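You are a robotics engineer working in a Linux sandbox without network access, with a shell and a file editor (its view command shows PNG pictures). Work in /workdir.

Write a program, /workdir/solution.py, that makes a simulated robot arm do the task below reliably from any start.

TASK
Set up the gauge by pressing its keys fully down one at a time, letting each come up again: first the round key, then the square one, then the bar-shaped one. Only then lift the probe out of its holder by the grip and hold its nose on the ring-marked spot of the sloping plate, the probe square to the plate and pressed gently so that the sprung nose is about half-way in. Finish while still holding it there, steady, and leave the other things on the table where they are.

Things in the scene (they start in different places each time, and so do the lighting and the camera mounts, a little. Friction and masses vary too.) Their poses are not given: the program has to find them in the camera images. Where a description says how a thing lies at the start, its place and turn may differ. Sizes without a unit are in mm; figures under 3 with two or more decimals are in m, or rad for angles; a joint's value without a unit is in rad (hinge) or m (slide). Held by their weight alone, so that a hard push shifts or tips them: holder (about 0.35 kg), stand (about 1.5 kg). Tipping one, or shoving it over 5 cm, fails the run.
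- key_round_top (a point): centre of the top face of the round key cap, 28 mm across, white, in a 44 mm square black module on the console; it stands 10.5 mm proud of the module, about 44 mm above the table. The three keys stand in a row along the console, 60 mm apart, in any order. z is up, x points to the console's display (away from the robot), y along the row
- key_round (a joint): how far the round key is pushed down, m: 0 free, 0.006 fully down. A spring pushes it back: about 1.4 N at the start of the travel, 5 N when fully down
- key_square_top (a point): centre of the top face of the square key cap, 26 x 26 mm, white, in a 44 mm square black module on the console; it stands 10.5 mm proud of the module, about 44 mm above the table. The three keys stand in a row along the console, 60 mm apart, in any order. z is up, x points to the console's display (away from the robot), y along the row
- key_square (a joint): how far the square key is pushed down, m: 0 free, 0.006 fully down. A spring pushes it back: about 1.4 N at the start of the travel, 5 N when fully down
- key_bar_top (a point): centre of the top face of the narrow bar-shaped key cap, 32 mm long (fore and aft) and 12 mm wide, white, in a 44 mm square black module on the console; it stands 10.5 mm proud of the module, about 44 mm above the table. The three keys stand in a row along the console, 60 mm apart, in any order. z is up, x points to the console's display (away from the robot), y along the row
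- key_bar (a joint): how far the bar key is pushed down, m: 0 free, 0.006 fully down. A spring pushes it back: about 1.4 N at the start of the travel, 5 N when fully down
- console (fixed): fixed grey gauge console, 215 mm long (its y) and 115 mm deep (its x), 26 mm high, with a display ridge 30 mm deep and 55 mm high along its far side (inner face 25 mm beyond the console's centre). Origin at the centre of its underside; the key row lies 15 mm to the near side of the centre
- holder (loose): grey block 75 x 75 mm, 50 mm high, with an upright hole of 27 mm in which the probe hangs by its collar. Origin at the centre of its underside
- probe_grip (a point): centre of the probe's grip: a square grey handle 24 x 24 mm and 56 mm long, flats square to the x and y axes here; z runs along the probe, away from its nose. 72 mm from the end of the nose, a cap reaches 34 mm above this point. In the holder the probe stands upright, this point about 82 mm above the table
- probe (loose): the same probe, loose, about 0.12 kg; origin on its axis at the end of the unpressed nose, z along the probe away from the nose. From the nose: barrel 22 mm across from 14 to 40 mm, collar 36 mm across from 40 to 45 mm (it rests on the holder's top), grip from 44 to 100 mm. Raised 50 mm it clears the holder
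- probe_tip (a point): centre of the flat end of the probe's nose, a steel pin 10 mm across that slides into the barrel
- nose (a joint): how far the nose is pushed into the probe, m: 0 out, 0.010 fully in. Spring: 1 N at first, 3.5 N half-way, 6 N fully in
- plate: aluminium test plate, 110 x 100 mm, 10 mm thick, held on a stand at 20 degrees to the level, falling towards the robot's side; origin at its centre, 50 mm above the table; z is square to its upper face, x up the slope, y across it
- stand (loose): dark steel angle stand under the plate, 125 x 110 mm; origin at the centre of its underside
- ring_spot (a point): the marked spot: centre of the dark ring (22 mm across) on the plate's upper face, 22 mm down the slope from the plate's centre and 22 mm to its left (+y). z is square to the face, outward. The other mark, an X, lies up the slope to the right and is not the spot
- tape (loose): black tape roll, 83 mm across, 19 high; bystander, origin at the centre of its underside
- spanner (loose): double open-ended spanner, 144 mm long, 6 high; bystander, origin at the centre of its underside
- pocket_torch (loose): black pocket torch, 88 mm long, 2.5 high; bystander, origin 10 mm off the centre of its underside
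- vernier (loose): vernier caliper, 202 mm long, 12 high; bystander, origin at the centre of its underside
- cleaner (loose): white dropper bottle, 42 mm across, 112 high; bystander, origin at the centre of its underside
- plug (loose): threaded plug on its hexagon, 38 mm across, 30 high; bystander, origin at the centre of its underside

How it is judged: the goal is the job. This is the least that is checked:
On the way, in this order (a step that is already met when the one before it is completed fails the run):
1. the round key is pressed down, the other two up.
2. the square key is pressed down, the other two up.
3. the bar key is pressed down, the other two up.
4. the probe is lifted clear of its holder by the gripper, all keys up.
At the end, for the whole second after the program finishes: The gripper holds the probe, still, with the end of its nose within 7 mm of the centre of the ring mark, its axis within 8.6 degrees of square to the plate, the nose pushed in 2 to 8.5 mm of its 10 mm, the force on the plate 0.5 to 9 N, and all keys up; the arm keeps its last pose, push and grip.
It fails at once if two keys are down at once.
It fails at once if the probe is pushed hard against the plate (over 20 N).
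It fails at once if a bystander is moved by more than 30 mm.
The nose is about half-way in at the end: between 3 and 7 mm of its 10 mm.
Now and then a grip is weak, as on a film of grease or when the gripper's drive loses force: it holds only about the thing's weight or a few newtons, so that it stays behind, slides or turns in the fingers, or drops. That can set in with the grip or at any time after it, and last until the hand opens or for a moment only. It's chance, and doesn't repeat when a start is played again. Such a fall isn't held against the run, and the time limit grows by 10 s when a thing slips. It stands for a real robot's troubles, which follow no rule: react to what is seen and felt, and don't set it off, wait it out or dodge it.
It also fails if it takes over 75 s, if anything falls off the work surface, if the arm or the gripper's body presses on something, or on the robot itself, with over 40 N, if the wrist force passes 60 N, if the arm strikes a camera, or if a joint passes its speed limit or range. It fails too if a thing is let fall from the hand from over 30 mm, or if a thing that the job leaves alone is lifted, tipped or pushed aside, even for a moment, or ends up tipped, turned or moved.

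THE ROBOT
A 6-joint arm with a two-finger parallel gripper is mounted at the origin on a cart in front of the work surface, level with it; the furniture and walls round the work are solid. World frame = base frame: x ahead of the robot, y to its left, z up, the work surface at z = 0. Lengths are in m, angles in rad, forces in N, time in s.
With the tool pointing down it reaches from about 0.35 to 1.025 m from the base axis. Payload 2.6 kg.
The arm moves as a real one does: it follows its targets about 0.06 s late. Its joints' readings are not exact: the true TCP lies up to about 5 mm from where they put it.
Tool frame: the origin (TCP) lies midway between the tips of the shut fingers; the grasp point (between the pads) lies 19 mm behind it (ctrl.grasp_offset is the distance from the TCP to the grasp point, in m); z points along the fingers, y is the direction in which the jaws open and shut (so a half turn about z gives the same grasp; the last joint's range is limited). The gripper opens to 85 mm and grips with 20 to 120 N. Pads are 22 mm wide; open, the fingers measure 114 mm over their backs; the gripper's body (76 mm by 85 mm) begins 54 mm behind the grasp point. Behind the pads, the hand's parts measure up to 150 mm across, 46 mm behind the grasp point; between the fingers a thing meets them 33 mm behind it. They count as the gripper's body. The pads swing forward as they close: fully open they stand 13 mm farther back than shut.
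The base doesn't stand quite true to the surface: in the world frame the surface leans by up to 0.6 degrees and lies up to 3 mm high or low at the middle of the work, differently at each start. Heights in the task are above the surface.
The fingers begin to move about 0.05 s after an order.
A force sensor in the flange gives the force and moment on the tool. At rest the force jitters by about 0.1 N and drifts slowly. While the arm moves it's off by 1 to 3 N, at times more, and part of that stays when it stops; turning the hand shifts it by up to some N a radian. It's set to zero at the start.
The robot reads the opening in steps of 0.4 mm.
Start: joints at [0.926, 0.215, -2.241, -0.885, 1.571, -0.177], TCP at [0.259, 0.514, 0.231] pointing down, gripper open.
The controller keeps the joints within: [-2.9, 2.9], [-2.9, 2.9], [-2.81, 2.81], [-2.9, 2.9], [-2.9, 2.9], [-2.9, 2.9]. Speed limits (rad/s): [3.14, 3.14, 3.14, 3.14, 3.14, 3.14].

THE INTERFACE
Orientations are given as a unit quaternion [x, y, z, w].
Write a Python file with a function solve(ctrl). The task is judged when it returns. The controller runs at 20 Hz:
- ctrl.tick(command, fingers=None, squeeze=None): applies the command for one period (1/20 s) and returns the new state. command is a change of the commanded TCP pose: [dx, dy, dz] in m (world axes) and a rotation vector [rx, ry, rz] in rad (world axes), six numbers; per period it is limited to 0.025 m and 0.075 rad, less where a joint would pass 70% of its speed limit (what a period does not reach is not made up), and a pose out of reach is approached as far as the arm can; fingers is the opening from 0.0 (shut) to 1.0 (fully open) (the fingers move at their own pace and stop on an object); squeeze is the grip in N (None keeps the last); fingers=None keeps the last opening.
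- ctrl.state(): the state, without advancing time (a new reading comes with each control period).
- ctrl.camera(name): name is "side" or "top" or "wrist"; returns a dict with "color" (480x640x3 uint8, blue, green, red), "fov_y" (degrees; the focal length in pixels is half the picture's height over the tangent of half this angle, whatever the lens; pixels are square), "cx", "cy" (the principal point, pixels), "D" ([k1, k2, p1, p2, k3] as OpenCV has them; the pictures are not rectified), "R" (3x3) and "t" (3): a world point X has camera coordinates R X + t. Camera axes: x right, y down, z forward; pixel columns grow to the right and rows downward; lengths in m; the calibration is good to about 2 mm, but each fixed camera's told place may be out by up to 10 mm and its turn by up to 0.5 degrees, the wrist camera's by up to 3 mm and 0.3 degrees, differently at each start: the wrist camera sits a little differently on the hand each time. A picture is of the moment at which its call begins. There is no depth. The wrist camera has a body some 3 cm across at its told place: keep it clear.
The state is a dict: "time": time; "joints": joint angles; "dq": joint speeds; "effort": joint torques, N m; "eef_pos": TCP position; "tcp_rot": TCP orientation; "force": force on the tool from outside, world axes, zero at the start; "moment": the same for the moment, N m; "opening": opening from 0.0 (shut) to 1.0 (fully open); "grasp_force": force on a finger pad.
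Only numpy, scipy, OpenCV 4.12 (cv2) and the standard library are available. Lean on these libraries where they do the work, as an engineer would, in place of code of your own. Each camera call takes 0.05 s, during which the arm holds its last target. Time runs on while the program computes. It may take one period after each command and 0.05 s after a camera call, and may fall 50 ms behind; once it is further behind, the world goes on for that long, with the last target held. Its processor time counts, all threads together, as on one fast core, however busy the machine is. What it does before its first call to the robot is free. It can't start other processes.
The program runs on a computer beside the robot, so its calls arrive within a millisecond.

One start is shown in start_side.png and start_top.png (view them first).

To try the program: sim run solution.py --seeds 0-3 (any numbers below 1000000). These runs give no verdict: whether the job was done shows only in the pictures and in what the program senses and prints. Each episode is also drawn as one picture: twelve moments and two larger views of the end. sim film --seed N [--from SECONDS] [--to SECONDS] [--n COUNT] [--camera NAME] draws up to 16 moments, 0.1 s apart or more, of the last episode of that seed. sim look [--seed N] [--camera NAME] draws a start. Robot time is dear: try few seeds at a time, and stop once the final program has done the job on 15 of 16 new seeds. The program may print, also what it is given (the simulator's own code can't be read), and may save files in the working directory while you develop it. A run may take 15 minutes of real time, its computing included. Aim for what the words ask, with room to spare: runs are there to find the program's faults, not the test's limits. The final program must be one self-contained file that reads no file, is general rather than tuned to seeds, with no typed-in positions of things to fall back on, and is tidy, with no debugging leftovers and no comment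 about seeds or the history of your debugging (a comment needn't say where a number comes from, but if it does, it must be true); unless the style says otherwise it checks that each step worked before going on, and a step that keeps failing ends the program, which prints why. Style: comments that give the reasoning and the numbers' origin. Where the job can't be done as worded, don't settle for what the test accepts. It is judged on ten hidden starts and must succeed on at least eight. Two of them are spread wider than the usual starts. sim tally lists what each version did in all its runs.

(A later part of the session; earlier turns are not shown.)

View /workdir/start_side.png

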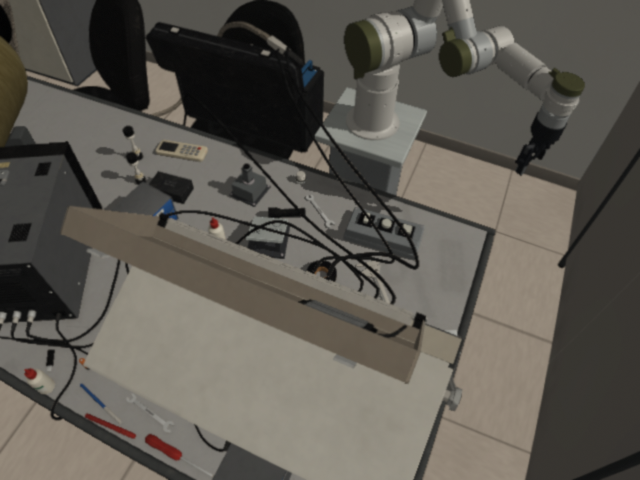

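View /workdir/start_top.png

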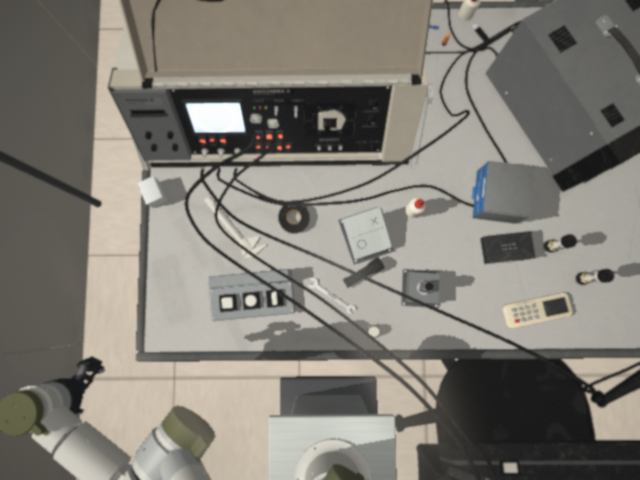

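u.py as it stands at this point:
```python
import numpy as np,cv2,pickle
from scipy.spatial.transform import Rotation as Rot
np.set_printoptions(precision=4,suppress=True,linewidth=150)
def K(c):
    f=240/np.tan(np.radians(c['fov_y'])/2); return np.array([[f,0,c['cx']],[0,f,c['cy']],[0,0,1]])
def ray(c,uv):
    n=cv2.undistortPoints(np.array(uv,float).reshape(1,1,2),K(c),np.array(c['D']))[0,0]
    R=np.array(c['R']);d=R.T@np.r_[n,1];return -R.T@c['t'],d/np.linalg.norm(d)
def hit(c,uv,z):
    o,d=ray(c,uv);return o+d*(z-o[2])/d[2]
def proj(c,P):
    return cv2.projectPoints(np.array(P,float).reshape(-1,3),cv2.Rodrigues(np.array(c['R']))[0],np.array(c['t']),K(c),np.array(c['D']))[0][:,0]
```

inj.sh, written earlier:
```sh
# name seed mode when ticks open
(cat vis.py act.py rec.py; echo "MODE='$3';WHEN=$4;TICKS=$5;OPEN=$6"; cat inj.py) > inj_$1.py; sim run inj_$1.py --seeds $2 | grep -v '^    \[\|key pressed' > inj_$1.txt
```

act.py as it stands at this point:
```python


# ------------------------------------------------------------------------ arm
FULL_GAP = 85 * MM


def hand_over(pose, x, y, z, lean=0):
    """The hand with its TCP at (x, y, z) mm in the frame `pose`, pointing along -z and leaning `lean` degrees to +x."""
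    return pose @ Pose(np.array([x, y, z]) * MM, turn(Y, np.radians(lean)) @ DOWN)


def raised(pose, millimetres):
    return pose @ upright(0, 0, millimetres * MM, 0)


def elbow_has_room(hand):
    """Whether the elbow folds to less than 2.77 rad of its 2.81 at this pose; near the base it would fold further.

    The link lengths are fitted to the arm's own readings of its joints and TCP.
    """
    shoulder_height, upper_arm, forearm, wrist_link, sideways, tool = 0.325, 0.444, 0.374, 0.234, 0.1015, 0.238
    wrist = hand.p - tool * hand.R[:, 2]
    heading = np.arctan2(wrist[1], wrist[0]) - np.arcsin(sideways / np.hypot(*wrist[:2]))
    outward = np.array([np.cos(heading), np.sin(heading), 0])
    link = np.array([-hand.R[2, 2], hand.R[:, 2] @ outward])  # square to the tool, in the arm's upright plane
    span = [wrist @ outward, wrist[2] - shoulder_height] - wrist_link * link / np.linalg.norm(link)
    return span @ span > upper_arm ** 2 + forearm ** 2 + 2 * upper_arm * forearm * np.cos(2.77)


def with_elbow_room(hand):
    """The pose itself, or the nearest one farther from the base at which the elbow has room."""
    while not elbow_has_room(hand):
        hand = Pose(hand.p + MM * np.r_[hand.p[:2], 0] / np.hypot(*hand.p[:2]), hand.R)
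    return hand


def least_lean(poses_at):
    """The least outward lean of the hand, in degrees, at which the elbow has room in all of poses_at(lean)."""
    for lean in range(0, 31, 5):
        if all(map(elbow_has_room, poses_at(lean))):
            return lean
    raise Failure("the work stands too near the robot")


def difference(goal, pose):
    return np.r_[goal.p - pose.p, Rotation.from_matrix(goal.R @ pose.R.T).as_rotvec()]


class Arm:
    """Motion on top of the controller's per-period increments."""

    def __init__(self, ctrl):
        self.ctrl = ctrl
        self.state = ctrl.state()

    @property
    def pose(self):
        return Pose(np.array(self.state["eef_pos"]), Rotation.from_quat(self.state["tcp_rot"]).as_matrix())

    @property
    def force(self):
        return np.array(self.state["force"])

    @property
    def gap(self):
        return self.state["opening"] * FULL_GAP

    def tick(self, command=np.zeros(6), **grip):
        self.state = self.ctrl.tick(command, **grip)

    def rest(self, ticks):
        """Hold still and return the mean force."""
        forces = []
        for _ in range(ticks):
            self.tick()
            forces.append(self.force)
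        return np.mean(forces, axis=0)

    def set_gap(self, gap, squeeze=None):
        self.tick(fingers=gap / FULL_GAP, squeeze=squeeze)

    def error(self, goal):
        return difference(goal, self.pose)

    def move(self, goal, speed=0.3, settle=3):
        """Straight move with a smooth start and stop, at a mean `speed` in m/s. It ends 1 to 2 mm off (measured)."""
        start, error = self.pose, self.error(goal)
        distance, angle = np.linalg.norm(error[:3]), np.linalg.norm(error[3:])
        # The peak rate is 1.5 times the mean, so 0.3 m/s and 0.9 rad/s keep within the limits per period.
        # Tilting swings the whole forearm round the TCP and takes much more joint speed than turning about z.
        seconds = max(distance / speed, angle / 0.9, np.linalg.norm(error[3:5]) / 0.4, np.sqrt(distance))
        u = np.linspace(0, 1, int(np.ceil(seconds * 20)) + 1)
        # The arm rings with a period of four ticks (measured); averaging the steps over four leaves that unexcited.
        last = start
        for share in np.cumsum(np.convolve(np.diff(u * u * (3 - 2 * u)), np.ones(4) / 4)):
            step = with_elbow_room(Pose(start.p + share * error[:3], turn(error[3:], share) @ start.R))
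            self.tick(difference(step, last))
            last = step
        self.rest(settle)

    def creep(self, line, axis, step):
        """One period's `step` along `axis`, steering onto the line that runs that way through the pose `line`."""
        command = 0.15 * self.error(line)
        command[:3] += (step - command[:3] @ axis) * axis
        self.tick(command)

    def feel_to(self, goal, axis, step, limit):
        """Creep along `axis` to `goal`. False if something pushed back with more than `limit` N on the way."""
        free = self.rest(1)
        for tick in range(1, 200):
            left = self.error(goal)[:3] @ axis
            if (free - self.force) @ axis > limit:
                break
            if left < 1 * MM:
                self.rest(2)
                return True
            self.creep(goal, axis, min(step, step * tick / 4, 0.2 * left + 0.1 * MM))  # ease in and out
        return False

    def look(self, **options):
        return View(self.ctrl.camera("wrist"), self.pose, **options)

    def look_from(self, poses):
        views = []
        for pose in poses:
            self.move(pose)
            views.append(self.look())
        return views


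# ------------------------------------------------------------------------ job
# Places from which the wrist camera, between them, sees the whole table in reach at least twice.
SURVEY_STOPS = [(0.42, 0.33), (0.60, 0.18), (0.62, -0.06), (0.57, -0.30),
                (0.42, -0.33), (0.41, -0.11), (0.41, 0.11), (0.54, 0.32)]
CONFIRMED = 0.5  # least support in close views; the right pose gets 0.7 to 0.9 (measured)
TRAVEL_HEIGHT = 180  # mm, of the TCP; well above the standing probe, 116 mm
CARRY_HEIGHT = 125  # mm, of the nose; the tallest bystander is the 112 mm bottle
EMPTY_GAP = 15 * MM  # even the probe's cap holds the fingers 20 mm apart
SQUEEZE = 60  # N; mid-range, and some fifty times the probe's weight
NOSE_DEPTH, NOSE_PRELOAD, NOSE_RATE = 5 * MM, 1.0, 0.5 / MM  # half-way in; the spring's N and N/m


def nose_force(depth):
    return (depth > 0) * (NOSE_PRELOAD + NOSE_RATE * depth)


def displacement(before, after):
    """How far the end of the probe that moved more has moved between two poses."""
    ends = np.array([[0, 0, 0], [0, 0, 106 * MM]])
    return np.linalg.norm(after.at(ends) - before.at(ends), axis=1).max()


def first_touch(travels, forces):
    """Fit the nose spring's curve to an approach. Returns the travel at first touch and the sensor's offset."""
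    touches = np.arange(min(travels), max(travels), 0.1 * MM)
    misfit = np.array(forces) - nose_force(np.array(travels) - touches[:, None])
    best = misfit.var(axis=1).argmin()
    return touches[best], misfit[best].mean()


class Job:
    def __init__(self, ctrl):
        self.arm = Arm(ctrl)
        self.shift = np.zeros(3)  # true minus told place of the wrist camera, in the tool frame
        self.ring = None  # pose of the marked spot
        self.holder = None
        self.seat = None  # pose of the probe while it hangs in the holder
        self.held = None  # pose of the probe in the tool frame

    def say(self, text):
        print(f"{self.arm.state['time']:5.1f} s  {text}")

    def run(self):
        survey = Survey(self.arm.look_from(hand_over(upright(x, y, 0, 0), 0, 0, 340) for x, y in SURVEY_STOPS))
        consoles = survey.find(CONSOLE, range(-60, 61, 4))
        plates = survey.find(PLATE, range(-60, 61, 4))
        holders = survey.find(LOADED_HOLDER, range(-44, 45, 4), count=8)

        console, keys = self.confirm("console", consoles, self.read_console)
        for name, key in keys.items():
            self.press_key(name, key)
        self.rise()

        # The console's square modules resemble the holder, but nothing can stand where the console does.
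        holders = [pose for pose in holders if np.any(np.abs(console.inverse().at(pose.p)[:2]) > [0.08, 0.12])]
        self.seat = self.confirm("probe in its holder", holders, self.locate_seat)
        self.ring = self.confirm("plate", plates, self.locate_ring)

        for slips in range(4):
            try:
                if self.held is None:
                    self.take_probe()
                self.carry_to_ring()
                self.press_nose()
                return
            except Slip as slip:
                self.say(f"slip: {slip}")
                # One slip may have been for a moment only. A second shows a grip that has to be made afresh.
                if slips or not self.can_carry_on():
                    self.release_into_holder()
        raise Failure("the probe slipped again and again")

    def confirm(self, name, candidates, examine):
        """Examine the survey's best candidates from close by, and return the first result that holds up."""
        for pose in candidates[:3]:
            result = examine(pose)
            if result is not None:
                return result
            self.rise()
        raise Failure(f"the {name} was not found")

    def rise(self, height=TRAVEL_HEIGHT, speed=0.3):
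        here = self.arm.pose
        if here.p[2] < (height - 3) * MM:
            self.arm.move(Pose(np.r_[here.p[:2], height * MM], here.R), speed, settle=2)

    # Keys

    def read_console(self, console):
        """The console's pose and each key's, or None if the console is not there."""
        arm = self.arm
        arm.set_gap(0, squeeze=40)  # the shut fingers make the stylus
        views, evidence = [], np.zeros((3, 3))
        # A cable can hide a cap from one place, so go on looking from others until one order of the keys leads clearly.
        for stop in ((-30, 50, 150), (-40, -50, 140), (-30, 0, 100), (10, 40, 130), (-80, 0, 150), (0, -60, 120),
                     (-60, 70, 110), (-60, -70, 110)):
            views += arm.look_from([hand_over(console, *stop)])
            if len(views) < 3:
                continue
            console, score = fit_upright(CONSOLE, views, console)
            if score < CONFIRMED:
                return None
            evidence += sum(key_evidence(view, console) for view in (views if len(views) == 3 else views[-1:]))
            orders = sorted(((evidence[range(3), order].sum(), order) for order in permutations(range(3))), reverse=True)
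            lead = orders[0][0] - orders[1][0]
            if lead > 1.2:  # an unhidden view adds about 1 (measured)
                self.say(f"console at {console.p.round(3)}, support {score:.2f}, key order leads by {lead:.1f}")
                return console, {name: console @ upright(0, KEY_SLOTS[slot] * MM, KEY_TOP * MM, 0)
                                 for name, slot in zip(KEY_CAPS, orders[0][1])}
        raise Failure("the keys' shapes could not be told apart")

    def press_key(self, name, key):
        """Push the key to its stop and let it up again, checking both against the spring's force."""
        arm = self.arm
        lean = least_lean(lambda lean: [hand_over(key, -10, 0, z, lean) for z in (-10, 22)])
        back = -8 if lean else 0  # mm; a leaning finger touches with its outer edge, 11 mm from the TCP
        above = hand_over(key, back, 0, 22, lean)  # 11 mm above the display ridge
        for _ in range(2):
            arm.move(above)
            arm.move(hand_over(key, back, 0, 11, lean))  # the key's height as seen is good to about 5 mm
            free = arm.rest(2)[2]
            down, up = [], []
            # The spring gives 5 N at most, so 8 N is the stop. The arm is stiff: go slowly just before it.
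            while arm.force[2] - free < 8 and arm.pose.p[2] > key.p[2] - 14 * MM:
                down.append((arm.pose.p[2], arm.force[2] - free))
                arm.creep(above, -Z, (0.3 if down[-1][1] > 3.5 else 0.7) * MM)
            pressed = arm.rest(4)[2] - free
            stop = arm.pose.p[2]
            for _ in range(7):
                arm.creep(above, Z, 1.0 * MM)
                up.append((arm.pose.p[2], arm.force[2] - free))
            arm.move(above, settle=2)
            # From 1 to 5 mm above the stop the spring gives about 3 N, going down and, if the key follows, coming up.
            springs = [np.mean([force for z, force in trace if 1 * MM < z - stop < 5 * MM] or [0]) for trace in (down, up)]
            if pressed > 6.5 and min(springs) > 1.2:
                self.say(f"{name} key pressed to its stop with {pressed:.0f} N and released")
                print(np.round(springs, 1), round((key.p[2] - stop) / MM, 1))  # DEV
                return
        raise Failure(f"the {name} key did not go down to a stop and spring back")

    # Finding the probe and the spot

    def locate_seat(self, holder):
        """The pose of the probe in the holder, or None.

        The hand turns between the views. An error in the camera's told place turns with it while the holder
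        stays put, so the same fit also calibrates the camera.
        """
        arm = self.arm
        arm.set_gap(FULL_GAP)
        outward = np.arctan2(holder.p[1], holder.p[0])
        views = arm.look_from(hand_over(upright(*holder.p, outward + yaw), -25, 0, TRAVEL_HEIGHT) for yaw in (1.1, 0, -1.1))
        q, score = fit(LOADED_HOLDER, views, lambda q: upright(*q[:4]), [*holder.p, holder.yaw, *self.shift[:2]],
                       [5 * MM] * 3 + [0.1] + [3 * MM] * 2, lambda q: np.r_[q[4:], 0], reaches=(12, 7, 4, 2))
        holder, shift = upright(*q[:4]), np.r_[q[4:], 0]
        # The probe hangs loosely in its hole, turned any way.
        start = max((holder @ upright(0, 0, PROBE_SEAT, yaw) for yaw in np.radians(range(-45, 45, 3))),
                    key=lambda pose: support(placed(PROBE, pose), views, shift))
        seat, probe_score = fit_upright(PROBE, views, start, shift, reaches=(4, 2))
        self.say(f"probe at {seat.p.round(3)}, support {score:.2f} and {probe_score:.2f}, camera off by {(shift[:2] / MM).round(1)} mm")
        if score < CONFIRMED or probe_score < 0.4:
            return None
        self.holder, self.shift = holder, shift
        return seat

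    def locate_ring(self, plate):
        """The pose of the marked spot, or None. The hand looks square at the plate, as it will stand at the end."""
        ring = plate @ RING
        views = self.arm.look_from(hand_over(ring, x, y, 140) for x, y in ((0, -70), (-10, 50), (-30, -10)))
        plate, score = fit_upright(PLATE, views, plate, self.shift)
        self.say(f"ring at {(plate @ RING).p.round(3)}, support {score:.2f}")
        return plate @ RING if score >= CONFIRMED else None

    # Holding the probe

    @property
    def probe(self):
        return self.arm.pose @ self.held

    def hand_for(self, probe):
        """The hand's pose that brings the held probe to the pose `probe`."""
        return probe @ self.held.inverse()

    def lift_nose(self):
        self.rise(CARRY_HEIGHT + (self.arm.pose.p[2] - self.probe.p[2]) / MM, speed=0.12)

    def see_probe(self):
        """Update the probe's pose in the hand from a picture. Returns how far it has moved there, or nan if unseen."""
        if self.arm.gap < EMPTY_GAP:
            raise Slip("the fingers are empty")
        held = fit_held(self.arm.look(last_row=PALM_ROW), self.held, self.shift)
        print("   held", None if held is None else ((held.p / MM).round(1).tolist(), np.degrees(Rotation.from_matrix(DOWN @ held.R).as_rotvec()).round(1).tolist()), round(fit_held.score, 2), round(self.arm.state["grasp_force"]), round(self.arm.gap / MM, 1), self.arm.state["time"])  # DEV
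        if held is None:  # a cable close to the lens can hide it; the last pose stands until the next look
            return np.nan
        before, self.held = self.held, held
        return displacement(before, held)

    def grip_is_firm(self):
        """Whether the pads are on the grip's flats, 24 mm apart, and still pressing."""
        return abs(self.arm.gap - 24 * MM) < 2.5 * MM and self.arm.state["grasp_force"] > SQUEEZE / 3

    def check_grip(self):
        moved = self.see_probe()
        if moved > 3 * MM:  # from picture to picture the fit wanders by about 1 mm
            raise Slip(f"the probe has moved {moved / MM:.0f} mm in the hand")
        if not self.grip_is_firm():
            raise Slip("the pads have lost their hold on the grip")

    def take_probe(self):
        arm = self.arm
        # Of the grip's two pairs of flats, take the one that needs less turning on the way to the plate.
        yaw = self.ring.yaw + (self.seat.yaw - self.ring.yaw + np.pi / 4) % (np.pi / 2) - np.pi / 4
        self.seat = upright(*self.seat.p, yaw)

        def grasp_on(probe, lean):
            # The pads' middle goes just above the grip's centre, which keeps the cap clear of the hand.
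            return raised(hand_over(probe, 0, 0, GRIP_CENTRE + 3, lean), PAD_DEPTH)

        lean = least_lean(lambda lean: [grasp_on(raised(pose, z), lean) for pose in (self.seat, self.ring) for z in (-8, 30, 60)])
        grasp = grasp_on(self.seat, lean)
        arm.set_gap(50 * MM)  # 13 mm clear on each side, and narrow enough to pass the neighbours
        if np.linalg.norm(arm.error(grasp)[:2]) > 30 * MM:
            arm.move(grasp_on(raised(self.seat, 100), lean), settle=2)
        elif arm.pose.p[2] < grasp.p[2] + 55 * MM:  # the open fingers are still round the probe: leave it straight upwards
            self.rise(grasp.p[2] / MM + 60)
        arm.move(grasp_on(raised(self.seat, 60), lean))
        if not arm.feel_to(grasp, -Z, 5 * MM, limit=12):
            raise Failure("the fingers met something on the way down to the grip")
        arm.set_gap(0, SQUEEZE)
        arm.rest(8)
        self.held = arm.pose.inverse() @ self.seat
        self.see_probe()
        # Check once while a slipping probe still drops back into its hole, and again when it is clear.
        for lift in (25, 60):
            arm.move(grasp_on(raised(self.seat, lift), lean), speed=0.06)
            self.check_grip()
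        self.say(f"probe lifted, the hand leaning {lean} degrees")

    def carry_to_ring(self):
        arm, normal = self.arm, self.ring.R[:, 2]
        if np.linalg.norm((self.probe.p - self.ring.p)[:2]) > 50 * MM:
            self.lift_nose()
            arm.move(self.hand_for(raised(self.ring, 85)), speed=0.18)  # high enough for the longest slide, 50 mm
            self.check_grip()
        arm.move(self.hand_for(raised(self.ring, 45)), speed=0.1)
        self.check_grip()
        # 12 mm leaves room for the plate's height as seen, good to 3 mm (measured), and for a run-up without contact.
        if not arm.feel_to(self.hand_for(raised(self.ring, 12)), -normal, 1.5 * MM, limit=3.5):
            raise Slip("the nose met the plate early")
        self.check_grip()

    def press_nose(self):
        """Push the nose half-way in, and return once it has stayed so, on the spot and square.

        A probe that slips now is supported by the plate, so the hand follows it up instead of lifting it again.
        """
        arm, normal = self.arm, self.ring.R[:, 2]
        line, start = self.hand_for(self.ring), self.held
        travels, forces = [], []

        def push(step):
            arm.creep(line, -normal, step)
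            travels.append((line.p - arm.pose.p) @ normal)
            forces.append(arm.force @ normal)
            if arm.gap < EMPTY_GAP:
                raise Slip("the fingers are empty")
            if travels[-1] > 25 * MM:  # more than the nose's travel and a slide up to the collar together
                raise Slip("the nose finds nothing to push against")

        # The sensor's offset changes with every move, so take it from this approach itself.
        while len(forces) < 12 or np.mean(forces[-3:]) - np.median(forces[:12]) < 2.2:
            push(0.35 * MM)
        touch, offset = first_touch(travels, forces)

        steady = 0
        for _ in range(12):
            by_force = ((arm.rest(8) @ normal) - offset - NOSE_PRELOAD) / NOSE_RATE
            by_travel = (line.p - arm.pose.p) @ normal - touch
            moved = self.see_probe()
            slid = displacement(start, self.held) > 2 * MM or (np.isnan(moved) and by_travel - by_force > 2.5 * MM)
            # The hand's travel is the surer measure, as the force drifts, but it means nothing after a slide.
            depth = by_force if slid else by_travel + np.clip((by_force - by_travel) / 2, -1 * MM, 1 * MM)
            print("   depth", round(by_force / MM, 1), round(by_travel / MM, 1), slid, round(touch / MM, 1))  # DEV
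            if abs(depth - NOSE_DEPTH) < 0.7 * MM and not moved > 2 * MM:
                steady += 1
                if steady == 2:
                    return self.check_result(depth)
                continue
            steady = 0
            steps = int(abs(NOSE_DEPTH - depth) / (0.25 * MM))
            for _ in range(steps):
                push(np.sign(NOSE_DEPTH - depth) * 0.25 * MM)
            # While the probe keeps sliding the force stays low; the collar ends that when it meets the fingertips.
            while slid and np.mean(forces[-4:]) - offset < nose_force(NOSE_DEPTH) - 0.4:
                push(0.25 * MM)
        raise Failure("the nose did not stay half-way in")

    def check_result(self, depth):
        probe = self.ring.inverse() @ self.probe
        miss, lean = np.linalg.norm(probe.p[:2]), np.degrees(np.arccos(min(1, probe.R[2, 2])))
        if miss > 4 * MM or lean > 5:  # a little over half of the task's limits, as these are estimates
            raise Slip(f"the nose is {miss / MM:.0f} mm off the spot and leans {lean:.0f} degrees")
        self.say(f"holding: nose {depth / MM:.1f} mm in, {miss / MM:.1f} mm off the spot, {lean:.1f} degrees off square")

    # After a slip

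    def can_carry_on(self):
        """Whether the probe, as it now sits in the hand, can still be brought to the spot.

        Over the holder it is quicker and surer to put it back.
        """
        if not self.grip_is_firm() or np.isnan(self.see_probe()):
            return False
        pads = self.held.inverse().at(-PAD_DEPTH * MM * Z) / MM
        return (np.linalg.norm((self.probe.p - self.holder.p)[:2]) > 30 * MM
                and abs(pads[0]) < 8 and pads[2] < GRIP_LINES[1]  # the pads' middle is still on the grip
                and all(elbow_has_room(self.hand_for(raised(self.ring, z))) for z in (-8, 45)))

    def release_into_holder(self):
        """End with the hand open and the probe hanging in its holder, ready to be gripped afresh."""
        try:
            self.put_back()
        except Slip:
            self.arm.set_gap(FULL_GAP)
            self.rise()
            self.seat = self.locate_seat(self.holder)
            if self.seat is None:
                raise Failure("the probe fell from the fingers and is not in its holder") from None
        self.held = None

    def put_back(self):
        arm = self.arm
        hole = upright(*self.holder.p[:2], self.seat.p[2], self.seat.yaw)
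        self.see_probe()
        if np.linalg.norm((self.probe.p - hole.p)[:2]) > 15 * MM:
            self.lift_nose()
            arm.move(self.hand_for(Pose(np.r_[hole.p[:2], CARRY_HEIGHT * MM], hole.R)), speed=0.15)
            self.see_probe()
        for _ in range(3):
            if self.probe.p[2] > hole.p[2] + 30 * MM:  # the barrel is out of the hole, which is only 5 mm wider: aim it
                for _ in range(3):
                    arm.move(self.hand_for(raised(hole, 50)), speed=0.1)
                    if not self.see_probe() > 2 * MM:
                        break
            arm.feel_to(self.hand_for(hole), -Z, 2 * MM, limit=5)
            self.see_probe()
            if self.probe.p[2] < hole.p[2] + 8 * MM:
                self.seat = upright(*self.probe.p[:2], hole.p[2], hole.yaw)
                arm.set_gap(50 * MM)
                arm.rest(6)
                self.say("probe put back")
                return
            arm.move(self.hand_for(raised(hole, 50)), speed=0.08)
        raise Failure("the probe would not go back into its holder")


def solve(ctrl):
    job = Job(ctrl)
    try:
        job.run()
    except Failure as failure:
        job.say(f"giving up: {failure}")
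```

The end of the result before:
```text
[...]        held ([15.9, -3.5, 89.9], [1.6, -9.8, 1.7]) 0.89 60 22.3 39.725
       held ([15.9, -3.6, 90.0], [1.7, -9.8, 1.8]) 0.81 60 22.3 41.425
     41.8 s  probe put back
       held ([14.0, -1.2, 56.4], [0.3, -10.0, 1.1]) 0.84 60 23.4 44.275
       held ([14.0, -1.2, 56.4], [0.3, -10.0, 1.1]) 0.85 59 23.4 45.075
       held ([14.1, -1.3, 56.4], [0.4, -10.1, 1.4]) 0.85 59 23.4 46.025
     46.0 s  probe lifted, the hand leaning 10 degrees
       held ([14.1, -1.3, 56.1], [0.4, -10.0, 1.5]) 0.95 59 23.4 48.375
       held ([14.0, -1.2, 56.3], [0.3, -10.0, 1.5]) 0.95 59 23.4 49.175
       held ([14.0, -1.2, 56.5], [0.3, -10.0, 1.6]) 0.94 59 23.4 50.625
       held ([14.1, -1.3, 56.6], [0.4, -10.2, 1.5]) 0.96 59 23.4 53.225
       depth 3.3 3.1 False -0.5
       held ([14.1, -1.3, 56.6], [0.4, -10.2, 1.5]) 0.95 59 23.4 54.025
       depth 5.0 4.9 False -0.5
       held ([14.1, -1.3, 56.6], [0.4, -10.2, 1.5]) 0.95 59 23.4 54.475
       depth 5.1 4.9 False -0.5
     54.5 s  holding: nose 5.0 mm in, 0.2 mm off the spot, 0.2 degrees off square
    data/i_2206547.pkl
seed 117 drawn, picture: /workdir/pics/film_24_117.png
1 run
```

```bash
cd /workdir; python3 -c "
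from u import *
D=pickle.load(open('data/i_2204175.pkl','rb'))
for c,k,s in D['log']:
  if 58.9<s['time']<61.1 or 63.6<s['time']<65.1: print(round(s['time'],2),(s['eef_pos'][2]*1e3).round(1),s['force'][2].round(1),round(s['opening']*85,1),round(s['grasp_force'],1),k)
"
```

```text
58.91 62.8 -0.5 36.8 0.0 {}
58.96 62.9 -0.5 29.2 0.0 {}
59.01 63.2 1.0 23.1 60.1 {}
59.06 63.1 -0.8 23.1 60.0 {}
59.11 63.1 -1.9 23.1 60.4 {}
59.16 63.2 -1.8 23.1 60.4 {}
59.21 63.2 -1.8 23.1 60.4 {}
59.31 63.3 -1.9 23.1 60.4 {}
59.36 63.3 -2.0 23.1 60.4 {}
59.41 63.3 -1.9 23.1 60.4 {}
59.46 63.5 -2.7 23.1 60.4 {}
59.51 65.1 -3.4 23.1 60.4 {}
59.56 68.9 -2.6 23.1 60.4 {}
59.61 73.8 -1.9 23.1 60.4 {}
59.66 78.8 -1.8 23.1 60.4 {}
59.71 83.1 -2.2 23.1 60.3 {}
59.76 86.4 -1.8 23.1 60.3 {}
59.81 88.6 -1.3 23.1 60.3 {}
59.86 89.5 -1.7 23.1 60.1 {}
59.91 89.3 -2.0 23.4 32.0 {}
59.96 88.8 -2.5 23.8 14.5 {}
60.01 89.0 -2.0 23.8 12.9 {}
60.16 89.0 -1.4 23.8 7.6 {}
60.21 89.2 -1.0 23.8 6.5 {}
60.26 89.3 -1.2 23.8 8.0 {}
60.31 89.3 1.0 23.8 11.7 {}
60.36 88.1 1.9 23.8 12.6 {}
60.41 85.3 1.3 23.8 13.8 {}
60.46 82.3 1.0 23.8 15.4 {}
60.51 79.6 1.8 23.8 16.7 {}
60.56 77.3 1.9 23.8 18.1 {}
60.61 75.0 1.4 23.8 15.1 {}
60.66 72.8 0.7 23.8 13.0 {}
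60.71 71.4 1.0 23.8 12.7 {}
60.76 70.7 1.2 23.8 12.7 {}
60.81 70.4 0.6 23.8 12.7 {}
60.86 70.4 -0.5 23.8 12.5 {}
60.96 70.4 -1.4 23.8 12.5 {'fingers': 0.5882352941176471, 'squeeze': None}
61.01 70.4 -0.7 29.5 0.0 {}
61.06 70.4 -0.5 37.1 0.0 {}
63.61 62.7 -0.3 29.2 0.0 {}
63.66 63.1 1.4 23.4 59.2 {}
63.71 63.0 5.2 23.4 60.1 {}
63.76 63.0 0.1 23.4 59.6 {}
63.81 63.0 -0.4 23.4 59.4 {}
63.86 63.0 1.4 23.4 59.5 {}
63.96 62.9 -0.8 23.8 7.2 {}
64.01 62.9 -0.6 23.8 6.5 {}
64.06 62.9 -0.3 23.8 6.4 {}
64.11 62.9 -1.4 23.8 6.3 {}
64.16 64.2 -2.2 23.8 6.2 {}
64.21 67.9 -1.5 23.8 6.3 {}
64.26 72.8 -1.0 23.8 5.6 {}
64.31 77.8 -1.2 23.8 4.7 {}
64.36 82.3 -0.9 23.8 4.0 {}
64.41 85.7 -0.4 23.8 4.5 {}
64.46 87.8 -0.6 23.8 6.0 {}
64.51 88.4 -1.1 23.8 6.3 {}
64.56 88.4 -0.2 23.8 6.5 {}
64.61 88.2 -0.5 23.8 6.5 {}
64.66 88.2 -0.8 23.8 6.5 {}
64.87 88.2 -0.4 23.8 6.6 {}
64.92 88.2 -0.1 23.8 6.6 {}
64.97 88.1 -0.1 23.8 6.6 {}
65.07 88.1 -0.5 23.8 6.6 {'fingers': 0.5882352941176471, 'squeeze': None}
```

```bash
cd /workdir; python3 - <<'E'
s=open('act.py').read()
def rep(a,b):
    global s
    assert s.count(a)==1,a
    s=s.replace(a,b)
def between(a,b,new):
    global s
    i=s.index(a);j=s.index(b,i);s=s[:i]+new+s[j:]
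between("        for slips in range(4)","    def confirm",'''        for _ in range(6):
            try:
                if self.held is None:
                    self.take_probe()
                self.carry_to_ring()
                self.press_nose()
                return
            except Slip as slip:
                self.say(f"slip: {slip}")
                if not self.worth_another_press():
                    self.release_into_holder()
        raise Failure("the probe slipped again and again")

''')
rep('''        self.held = None  # pose of the probe in the tool frame
''','''        self.held = None  # pose of the probe in the tool frame
        self.spot = None  # pose that the probe is to have with its nose just touching the spot
        self.presses = 0  # presses tried with the present grip
''')
between("    def grip_is_firm","    def take_probe",'''    def pads_are_on_flats(self):
        return abs(self.arm.gap - 24 * MM) < 2.5 * MM

    def grip_is_firm(self):
        """A sound grip reads within 2 N of the squeeze; a weak one fell to 15 N or less (measured)."""
        return self.pads_are_on_flats() and self.arm.state["grasp_force"] > 0.7 * SQUEEZE

    def check_grip(self):
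        moved = self.see_probe()
        if moved > 3 * MM:
            raise Slip(f"the probe has moved {moved / MM:.0f} mm in the hand")
        if not self.grip_is_firm():
            raise Slip("the pads have lost their hold on the grip")

    def can_reach_spot(self):
        """Whether the probe, as it now sits in the hand, can be brought to the spot."""
        pads = self.held.inverse().at(-PAD_DEPTH * MM * Z) / MM
        return (self.pads_are_on_flats() and abs(pads[0]) < 10 and pads[2] < 105  # a third of each pad is on the grip
                and all(elbow_has_room(self.hand_for(raised(self.spot, z))) for z in (-8, 30)))

''')
rep('''        self.see_probe()
        # Check once while a slipping probe still drops back into its hole, and again when it is clear.
        for lift in (25, 60):
            arm.move(grasp_on(raised(self.seat, lift), lean), speed=0.06)
            self.check_grip()
        self.say(f"probe lifted, the hand leaning {lean} degrees")
''','''        self.presses = 0
        self.see_probe()
        # Check while a slipping probe still drops back into its hole, when it is clear, and before leaving.
        for lift, speed in ((25, 0.06), (60, 0.06), (CARRY_HEIGHT - self.seat.p[2] / MM, 0.12)):
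            arm.move(grasp_on(raised(self.seat, lift), lean), speed)
            self.check_grip()
        self.say(f"probe lifted, the hand leaning {lean} degrees")

        # With the jaws along the slope the tilted probe rests on a pad, and its weight cannot turn it between them.
        # Near the base the hand has to lean outwards instead.
        self.spot = self.ring @ upright(0, 0, 0, np.copysign(np.pi / 2, yaw - self.ring.yaw))
        if not self.can_reach_spot():
            self.spot = self.ring
''')
between("    def carry_to_ring","    def check_result",'''    def carry_to_ring(self):
        """Bring the nose to 45 mm over the spot.

        A probe that starts to slide on the way is gone within seconds, too soon to take it back, but the plate
        will support it. So the hand goes on, and aims by where the probe now sits.
        """
        for height, speed in ((85, 0.18), (45, 0.1))[min(self.presses, 1):]:  # 85 mm clears the plate after any slide
            self.arm.move(self.hand_for(raised(self.spot, height)), speed)
            self.see_probe()
            if not self.can_reach_spot():
                raise Slip("the probe has worked its way out of the pads")

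    def press_nose(self):
        """Push the nose half-way in, and return once it has stayed so, on the spot and square."""
        arm, normal = self.arm, self.spot.R[:, 2]
        self.presses += 1
        start, unloaded = self.held, arm.rest(3) @ normal
        # 12 mm leaves room for the plate's height as seen, good to 3 mm (measured), and for a run-up without contact.
        clear = arm.feel_to(self.hand_for(raised(self.spot, 12)), -normal, 1.5 * MM, limit=3.5)
        undisturbed = not self.see_probe() > SLIDE and clear
        if undisturbed:
            unloaded = arm.rest(3) @ normal

        line = self.hand_for(self.spot)
        travels, forces = [(line.p - arm.pose.p) @ normal], [arm.force @ normal]

        def push(step):
            arm.creep(line, -normal, step)
            travels.append((line.p - arm.pose.p) @ normal)
            forces.append(arm.force @ normal)
            if arm.gap < EMPTY_GAP:
                raise Slip("the fingers are empty")
            # The hand can follow a sliding probe until the fingertips meet the collar, and the nose then gives 10 mm.
            if travels[-1] > np.linalg.norm(aimed.p) - COLLAR_TOP * MM + 15 * MM:
                raise Slip("the nose finds nothing to push against")

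        # Stop a good 2 mm in, which shows enough of the spring's curve to tell where it began.
        aimed = self.held
        while np.mean(forces[-3:]) - unloaded < 2.4:
            push(0.35 * MM)
        touch, offset = first_touch(travels, forces)

        steady = short = 0
        for _ in range(10):
            force = arm.rest(8) @ normal
            moved = self.see_probe()
            by_travel = (self.spot.p - self.probe.p) @ normal - touch
            undisturbed = undisturbed and displacement(start, self.held) < SLIDE
            by_force = (force - (offset if undisturbed else unloaded) - NOSE_PRELOAD) / NOSE_RATE
            # Travel is the surer measure, as the force drifts, unless the probe has slid or cannot be seen.
            surer, other = (by_travel, by_force) if undisturbed and not np.isnan(moved) else (by_force, by_travel)
            depth = surer + np.clip((other - surer) / 2, -0.75 * MM, 0.75 * MM)
            print("   depth", round(by_force / MM, 1), round(by_travel / MM, 1), undisturbed, round(touch / MM, 1), round(offset - unloaded, 2))  # DEV
            if abs(depth - NOSE_DEPTH) < 0.7 * MM and not moved > SLIDE:
                steady += 1
                if steady == 2:
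                    return self.check_result(depth)
                continue
            steady, short = 0, short + 1 if depth < NOSE_DEPTH else 0
            for _ in range(int(abs(NOSE_DEPTH - depth) / (0.25 * MM))):
                push(np.sign(NOSE_DEPTH - depth) * 0.25 * MM)
            # Short twice running: the probe slides as it is pushed. Follow it until the collar stops that.
            while short > 1 and not undisturbed and np.mean(forces[-3:]) - unloaded < nose_force(NOSE_DEPTH) - 0.4:
                push(0.35 * MM)
        raise Slip("the nose does not stay half-way in")

''')
rep("self.ring.inverse() @ self.probe","self.spot.inverse() @ self.probe")
between("    def can_carry_on","    def release_into",'''    def worth_another_press(self):
        """A slip on the plate may have been for a moment only; a second shows a grip that has to be made afresh."""
        return self.presses == 1 and self.grip_is_firm() and self.can_reach_spot()

''')
rep("        self.held = None\n\n    def put_back","        self.held, self.presses = None, 0\n\n    def put_back")
rep("        self.presses = 0\n        self.see_probe()","        self.see_probe()")
rep("self.seat = upright(*self.probe.p[:2], hole.p[2], hole.yaw)","self.seat = upright(*(self.probe.p + hole.p)[:2] / 2, hole.p[2], hole.yaw)  # two rough guesses")
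rep('''    def lift_nose(self):
        self.rise(CARRY_HEIGHT + (self.arm.pose.p[2] - self.probe.p[2]) / MM, speed=0.12)

''','')
rep("            self.lift_nose()\n","            self.rise(CARRY_HEIGHT + (arm.pose.p[2] - self.probe.p[2]) / MM, speed=0.12)\n")
rep("EMPTY_GAP = 15","SLIDE = 2 * MM  # least movement in the hand that counts; the fit wanders by up to 1.4 mm (measured)\nEMPTY_GAP = 15")
rep("if not self.see_probe() > 2 * MM:","if not self.see_probe() > SLIDE:")
rep('''        line = self.hand_for(self.spot)
''','''        line = self.hand_for(self.spot)
        # The hand can follow a sliding probe until the fingertips meet the collar; then the nose still has to go in.
        farthest = np.linalg.norm(self.held.p) - COLLAR_TOP * MM + 15 * MM
''')
rep('''            # The hand can follow a sliding probe until the fingertips meet the collar, and the nose then gives 10 mm.
            if travels[-1] > np.linalg.norm(aimed.p) - COLLAR_TOP * MM + 15 * MM:''','''            if travels[-1] > farthest:''')
rep("        aimed = self.held\n","")
rep("np.arange(min(travels), max(travels), 0.1 * MM)","np.arange(min(travels), max(travels) + 0.1 * MM, 0.1 * MM)")
open('act.py','w').write(s)
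E
sh inj.sh e 24 open 212 1 24.3; sh inj.sh b 25 open 85 1 24.6; sh inj.sh c 26 open 160 1 24.6; cat inj_[bce].txt
```

```text
seed 25: ran (51.53 s, 1.97 s of it while the program computed)
  peaks (forces smoothed over 0.04 s; joint_speed as a share of its limit): {'wrist_N': 15.64, 'joint_speed': 0.58}
  printed:
     13.7 s  console at [ 0.469  0.153 -0.005], support 0.69, key order leads by 1.6
     29.5 s  probe at [ 0.434 -0.362  0.01 ], support 0.87 and 0.84, camera off by [-0.4  3.8] mm
     33.2 s  ring at [ 0.618 -0.111  0.041], support 0.82
       held ([-1.6, -0.5, 58.0], [0.5, 0.5, 0.3]) 0.82 60 23.4 36.6667
       held ([-1.3, -0.6, 58.0], [0.6, 0.4, 0.3]) 0.88 60 23.4 37.4667
       held ([-1.3, -0.7, 58.4], [0.6, 0.2, 0.2]) 0.85 60 23.4 38.4167
       held ([-1.3, -0.8, 57.4], [0.7, 0.6, 0.2]) 0.86 60 23.4 39.2667
     39.3 s  probe lifted, the hand leaning 0 degrees
       held ([-1.8, -0.7, 62.7], [0.6, 0.4, 0.7]) 0.95 16 23.8 41.3167
       held ([-1.7, -0.5, 62.7], [0.5, 0.4, 0.9]) 0.96 16 23.8 42.0167
       held ([-1.7, -0.3, 62.6], [0.4, 0.4, 1.2]) 0.9 16 23.8 43.6167
       held ([-1.9, -0.4, 62.2], [0.5, 0.5, 1.2]) 0.93 16 23.8 46.4167
       depth 2.8 3.1 True -1.1 0.05
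       held ([-1.7, -0.4, 59.8], [0.5, 0.4, 1.2]) 0.95 16 23.8 47.2667
       depth 2.9 3.0 False -1.1 0.05
       held ([-1.9, -0.1, 53.4], [0.3, 0.2, 0.5]) 0.95 64 23.1 49.1167
       depth 5.5 5.4 False -1.1 0.05
       held ([-1.9, -0.1, 53.3], [0.4, 0.3, 0.5]) 0.95 64 23.1 49.725
       depth 5.4 5.4 False -1.1 0.05
       held ([-1.9, -0.1, 53.3], [0.4, 0.3, 0.5]) 0.96 64 23.1 50.175
       depth 5.4 5.4 False -1.1 0.05
     50.2 s  holding: nose 5.4 mm in, 0.2 mm off the spot, 0.2 degrees off square
    data/i_2210073.pkl
seed 25 drawn, picture: /workdir/pics/film_26_25.png
1 run
seed 26: ran (47.97 s, 0.92 s of it while the program computed)
  peaks (forces smoothed over 0.04 s; joint_speed as a share of its limit): {'wrist_N': 14.79, 'joint_speed': 0.63}
  printed:
     12.9 s  console at [ 0.423  0.29  -0.008], support 0.80, key order leads by 3.0
     29.4 s  probe at [ 0.586 -0.276  0.006], support 0.93 and 0.82, camera off by [1.4 2.4] mm
     32.7 s  ring at [ 0.562 -0.017  0.039], support 0.79
       held ([-0.9, -0.7, 58.2], [0.6, 0.3, 0.4]) 0.9 60 23.4 36.1667
       held ([-0.9, -0.5, 58.1], [0.5, 0.3, 0.6]) 0.97 60 23.4 36.9667
       held ([-0.9, -0.7, 58.2], [0.6, 0.3, 0.5]) 0.96 60 23.4 37.9167
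       held ([-1.0, -0.8, 58.2], [0.6, 0.4, 0.4]) 0.95 60 23.4 38.8167
     38.8 s  probe lifted, the hand leaning 0 degrees
       held ([-1.0, -0.9, 57.7], [0.6, 0.5, 0.3]) 0.93 60 23.4 40.7667
       held ([-0.9, -0.9, 58.1], [0.7, 0.3, 0.3]) 0.94 60 23.4 41.5667
       held ([-1.0, -0.8, 58.1], [0.6, 0.4, 0.3]) 0.96 60 23.4 43.1667
       held ([-1.1, -0.9, 61.2], [0.7, 0.3, 0.3]) 0.95 62 23.1 45.6167
       depth 3.7 7.5 False -4.0 -0.25
       held ([-1.1, -0.9, 61.3], [0.7, 0.3, 0.3]) 0.95 62 23.1 46.1667
       depth 4.2 8.0 False -4.0 -0.25
       held ([-1.1, -0.9, 61.3], [0.7, 0.3, 0.3]) 0.94 62 23.1 46.6167
       depth 4.1 8.0 False -4.0 -0.25
     46.6 s  holding: nose 4.9 mm in, 0.9 mm off the spot, 0.1 degrees off square
    data/i_2211523.pkl
seed 26 drawn, picture: /workdir/pics/film_27_26.png
1 run
seed 24: ran (50.23 s, 1.73 s of it while the program computed)
  peaks (forces smoothed over 0.04 s; joint_speed as a share of its limit): {'wrist_N': 15.14, 'joint_speed': 0.58}
  printed:
     13.6 s  console at [ 0.475  0.34  -0.005], support 0.94, key order leads by 2.5
     29.4 s  probe at [ 0.431 -0.218  0.003], support 0.80 and 0.76, camera off by [-3.6  4.1] mm
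     32.9 s  ring at [0.614 0.057 0.04 ], support 0.76
       held ([0.1, -0.7, 57.7], [0.6, -0.3, 0.2]) 0.91 60 23.4 36.3833
       held ([0.3, -0.8, 57.3], [0.7, -0.3, 0.3]) 0.97 60 23.4 37.1833
       held ([0.2, -0.8, 57.7], [0.7, -0.4, 0.5]) 0.99 60 23.4 38.1333
       held ([0.3, -0.6, 57.8], [0.5, -0.5, 0.5]) 0.91 60 23.4 39.0333
     39.0 s  probe lifted, the hand leaning 0 degrees
       held ([0.0, -0.9, 57.8], [0.8, -0.3, 0.3]) 0.98 60 23.4 41.1833
       held ([-0.0, -1.1, 57.8], [0.9, -0.3, 0.1]) 0.94 60 23.4 41.9333
       held ([-0.0, -0.9, 57.8], [0.8, -0.3, 0.2]) 0.98 60 23.4 43.5833
       held ([0.0, -0.8, 57.9], [0.7, -0.3, 0.6]) 0.99 60 23.4 46.2833
       depth 3.2 3.2 True -1.0 0.33
       held ([-0.0, -0.5, 52.8], [0.5, -0.1, 0.8]) 0.94 60 23.4 47.0833
       depth 3.4 0.1 False -1.0 0.33
       held ([-0.0, -0.4, 52.7], [0.5, -0.1, 0.8]) 0.93 60 23.4 48.4333
       depth 5.4 5.1 False -1.0 0.33
       held ([-0.1, -0.3, 52.8], [0.4, -0.1, 0.7]) 0.92 60 23.4 48.8833
       depth 5.4 5.1 False -1.0 0.33
     48.9 s  holding: nose 5.3 mm in, 0.8 mm off the spot, 0.4 degrees off square
    data/i_2208745.pkl
seed 24 drawn, picture: /workdir/pics/film_25_24.png
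1 run
```

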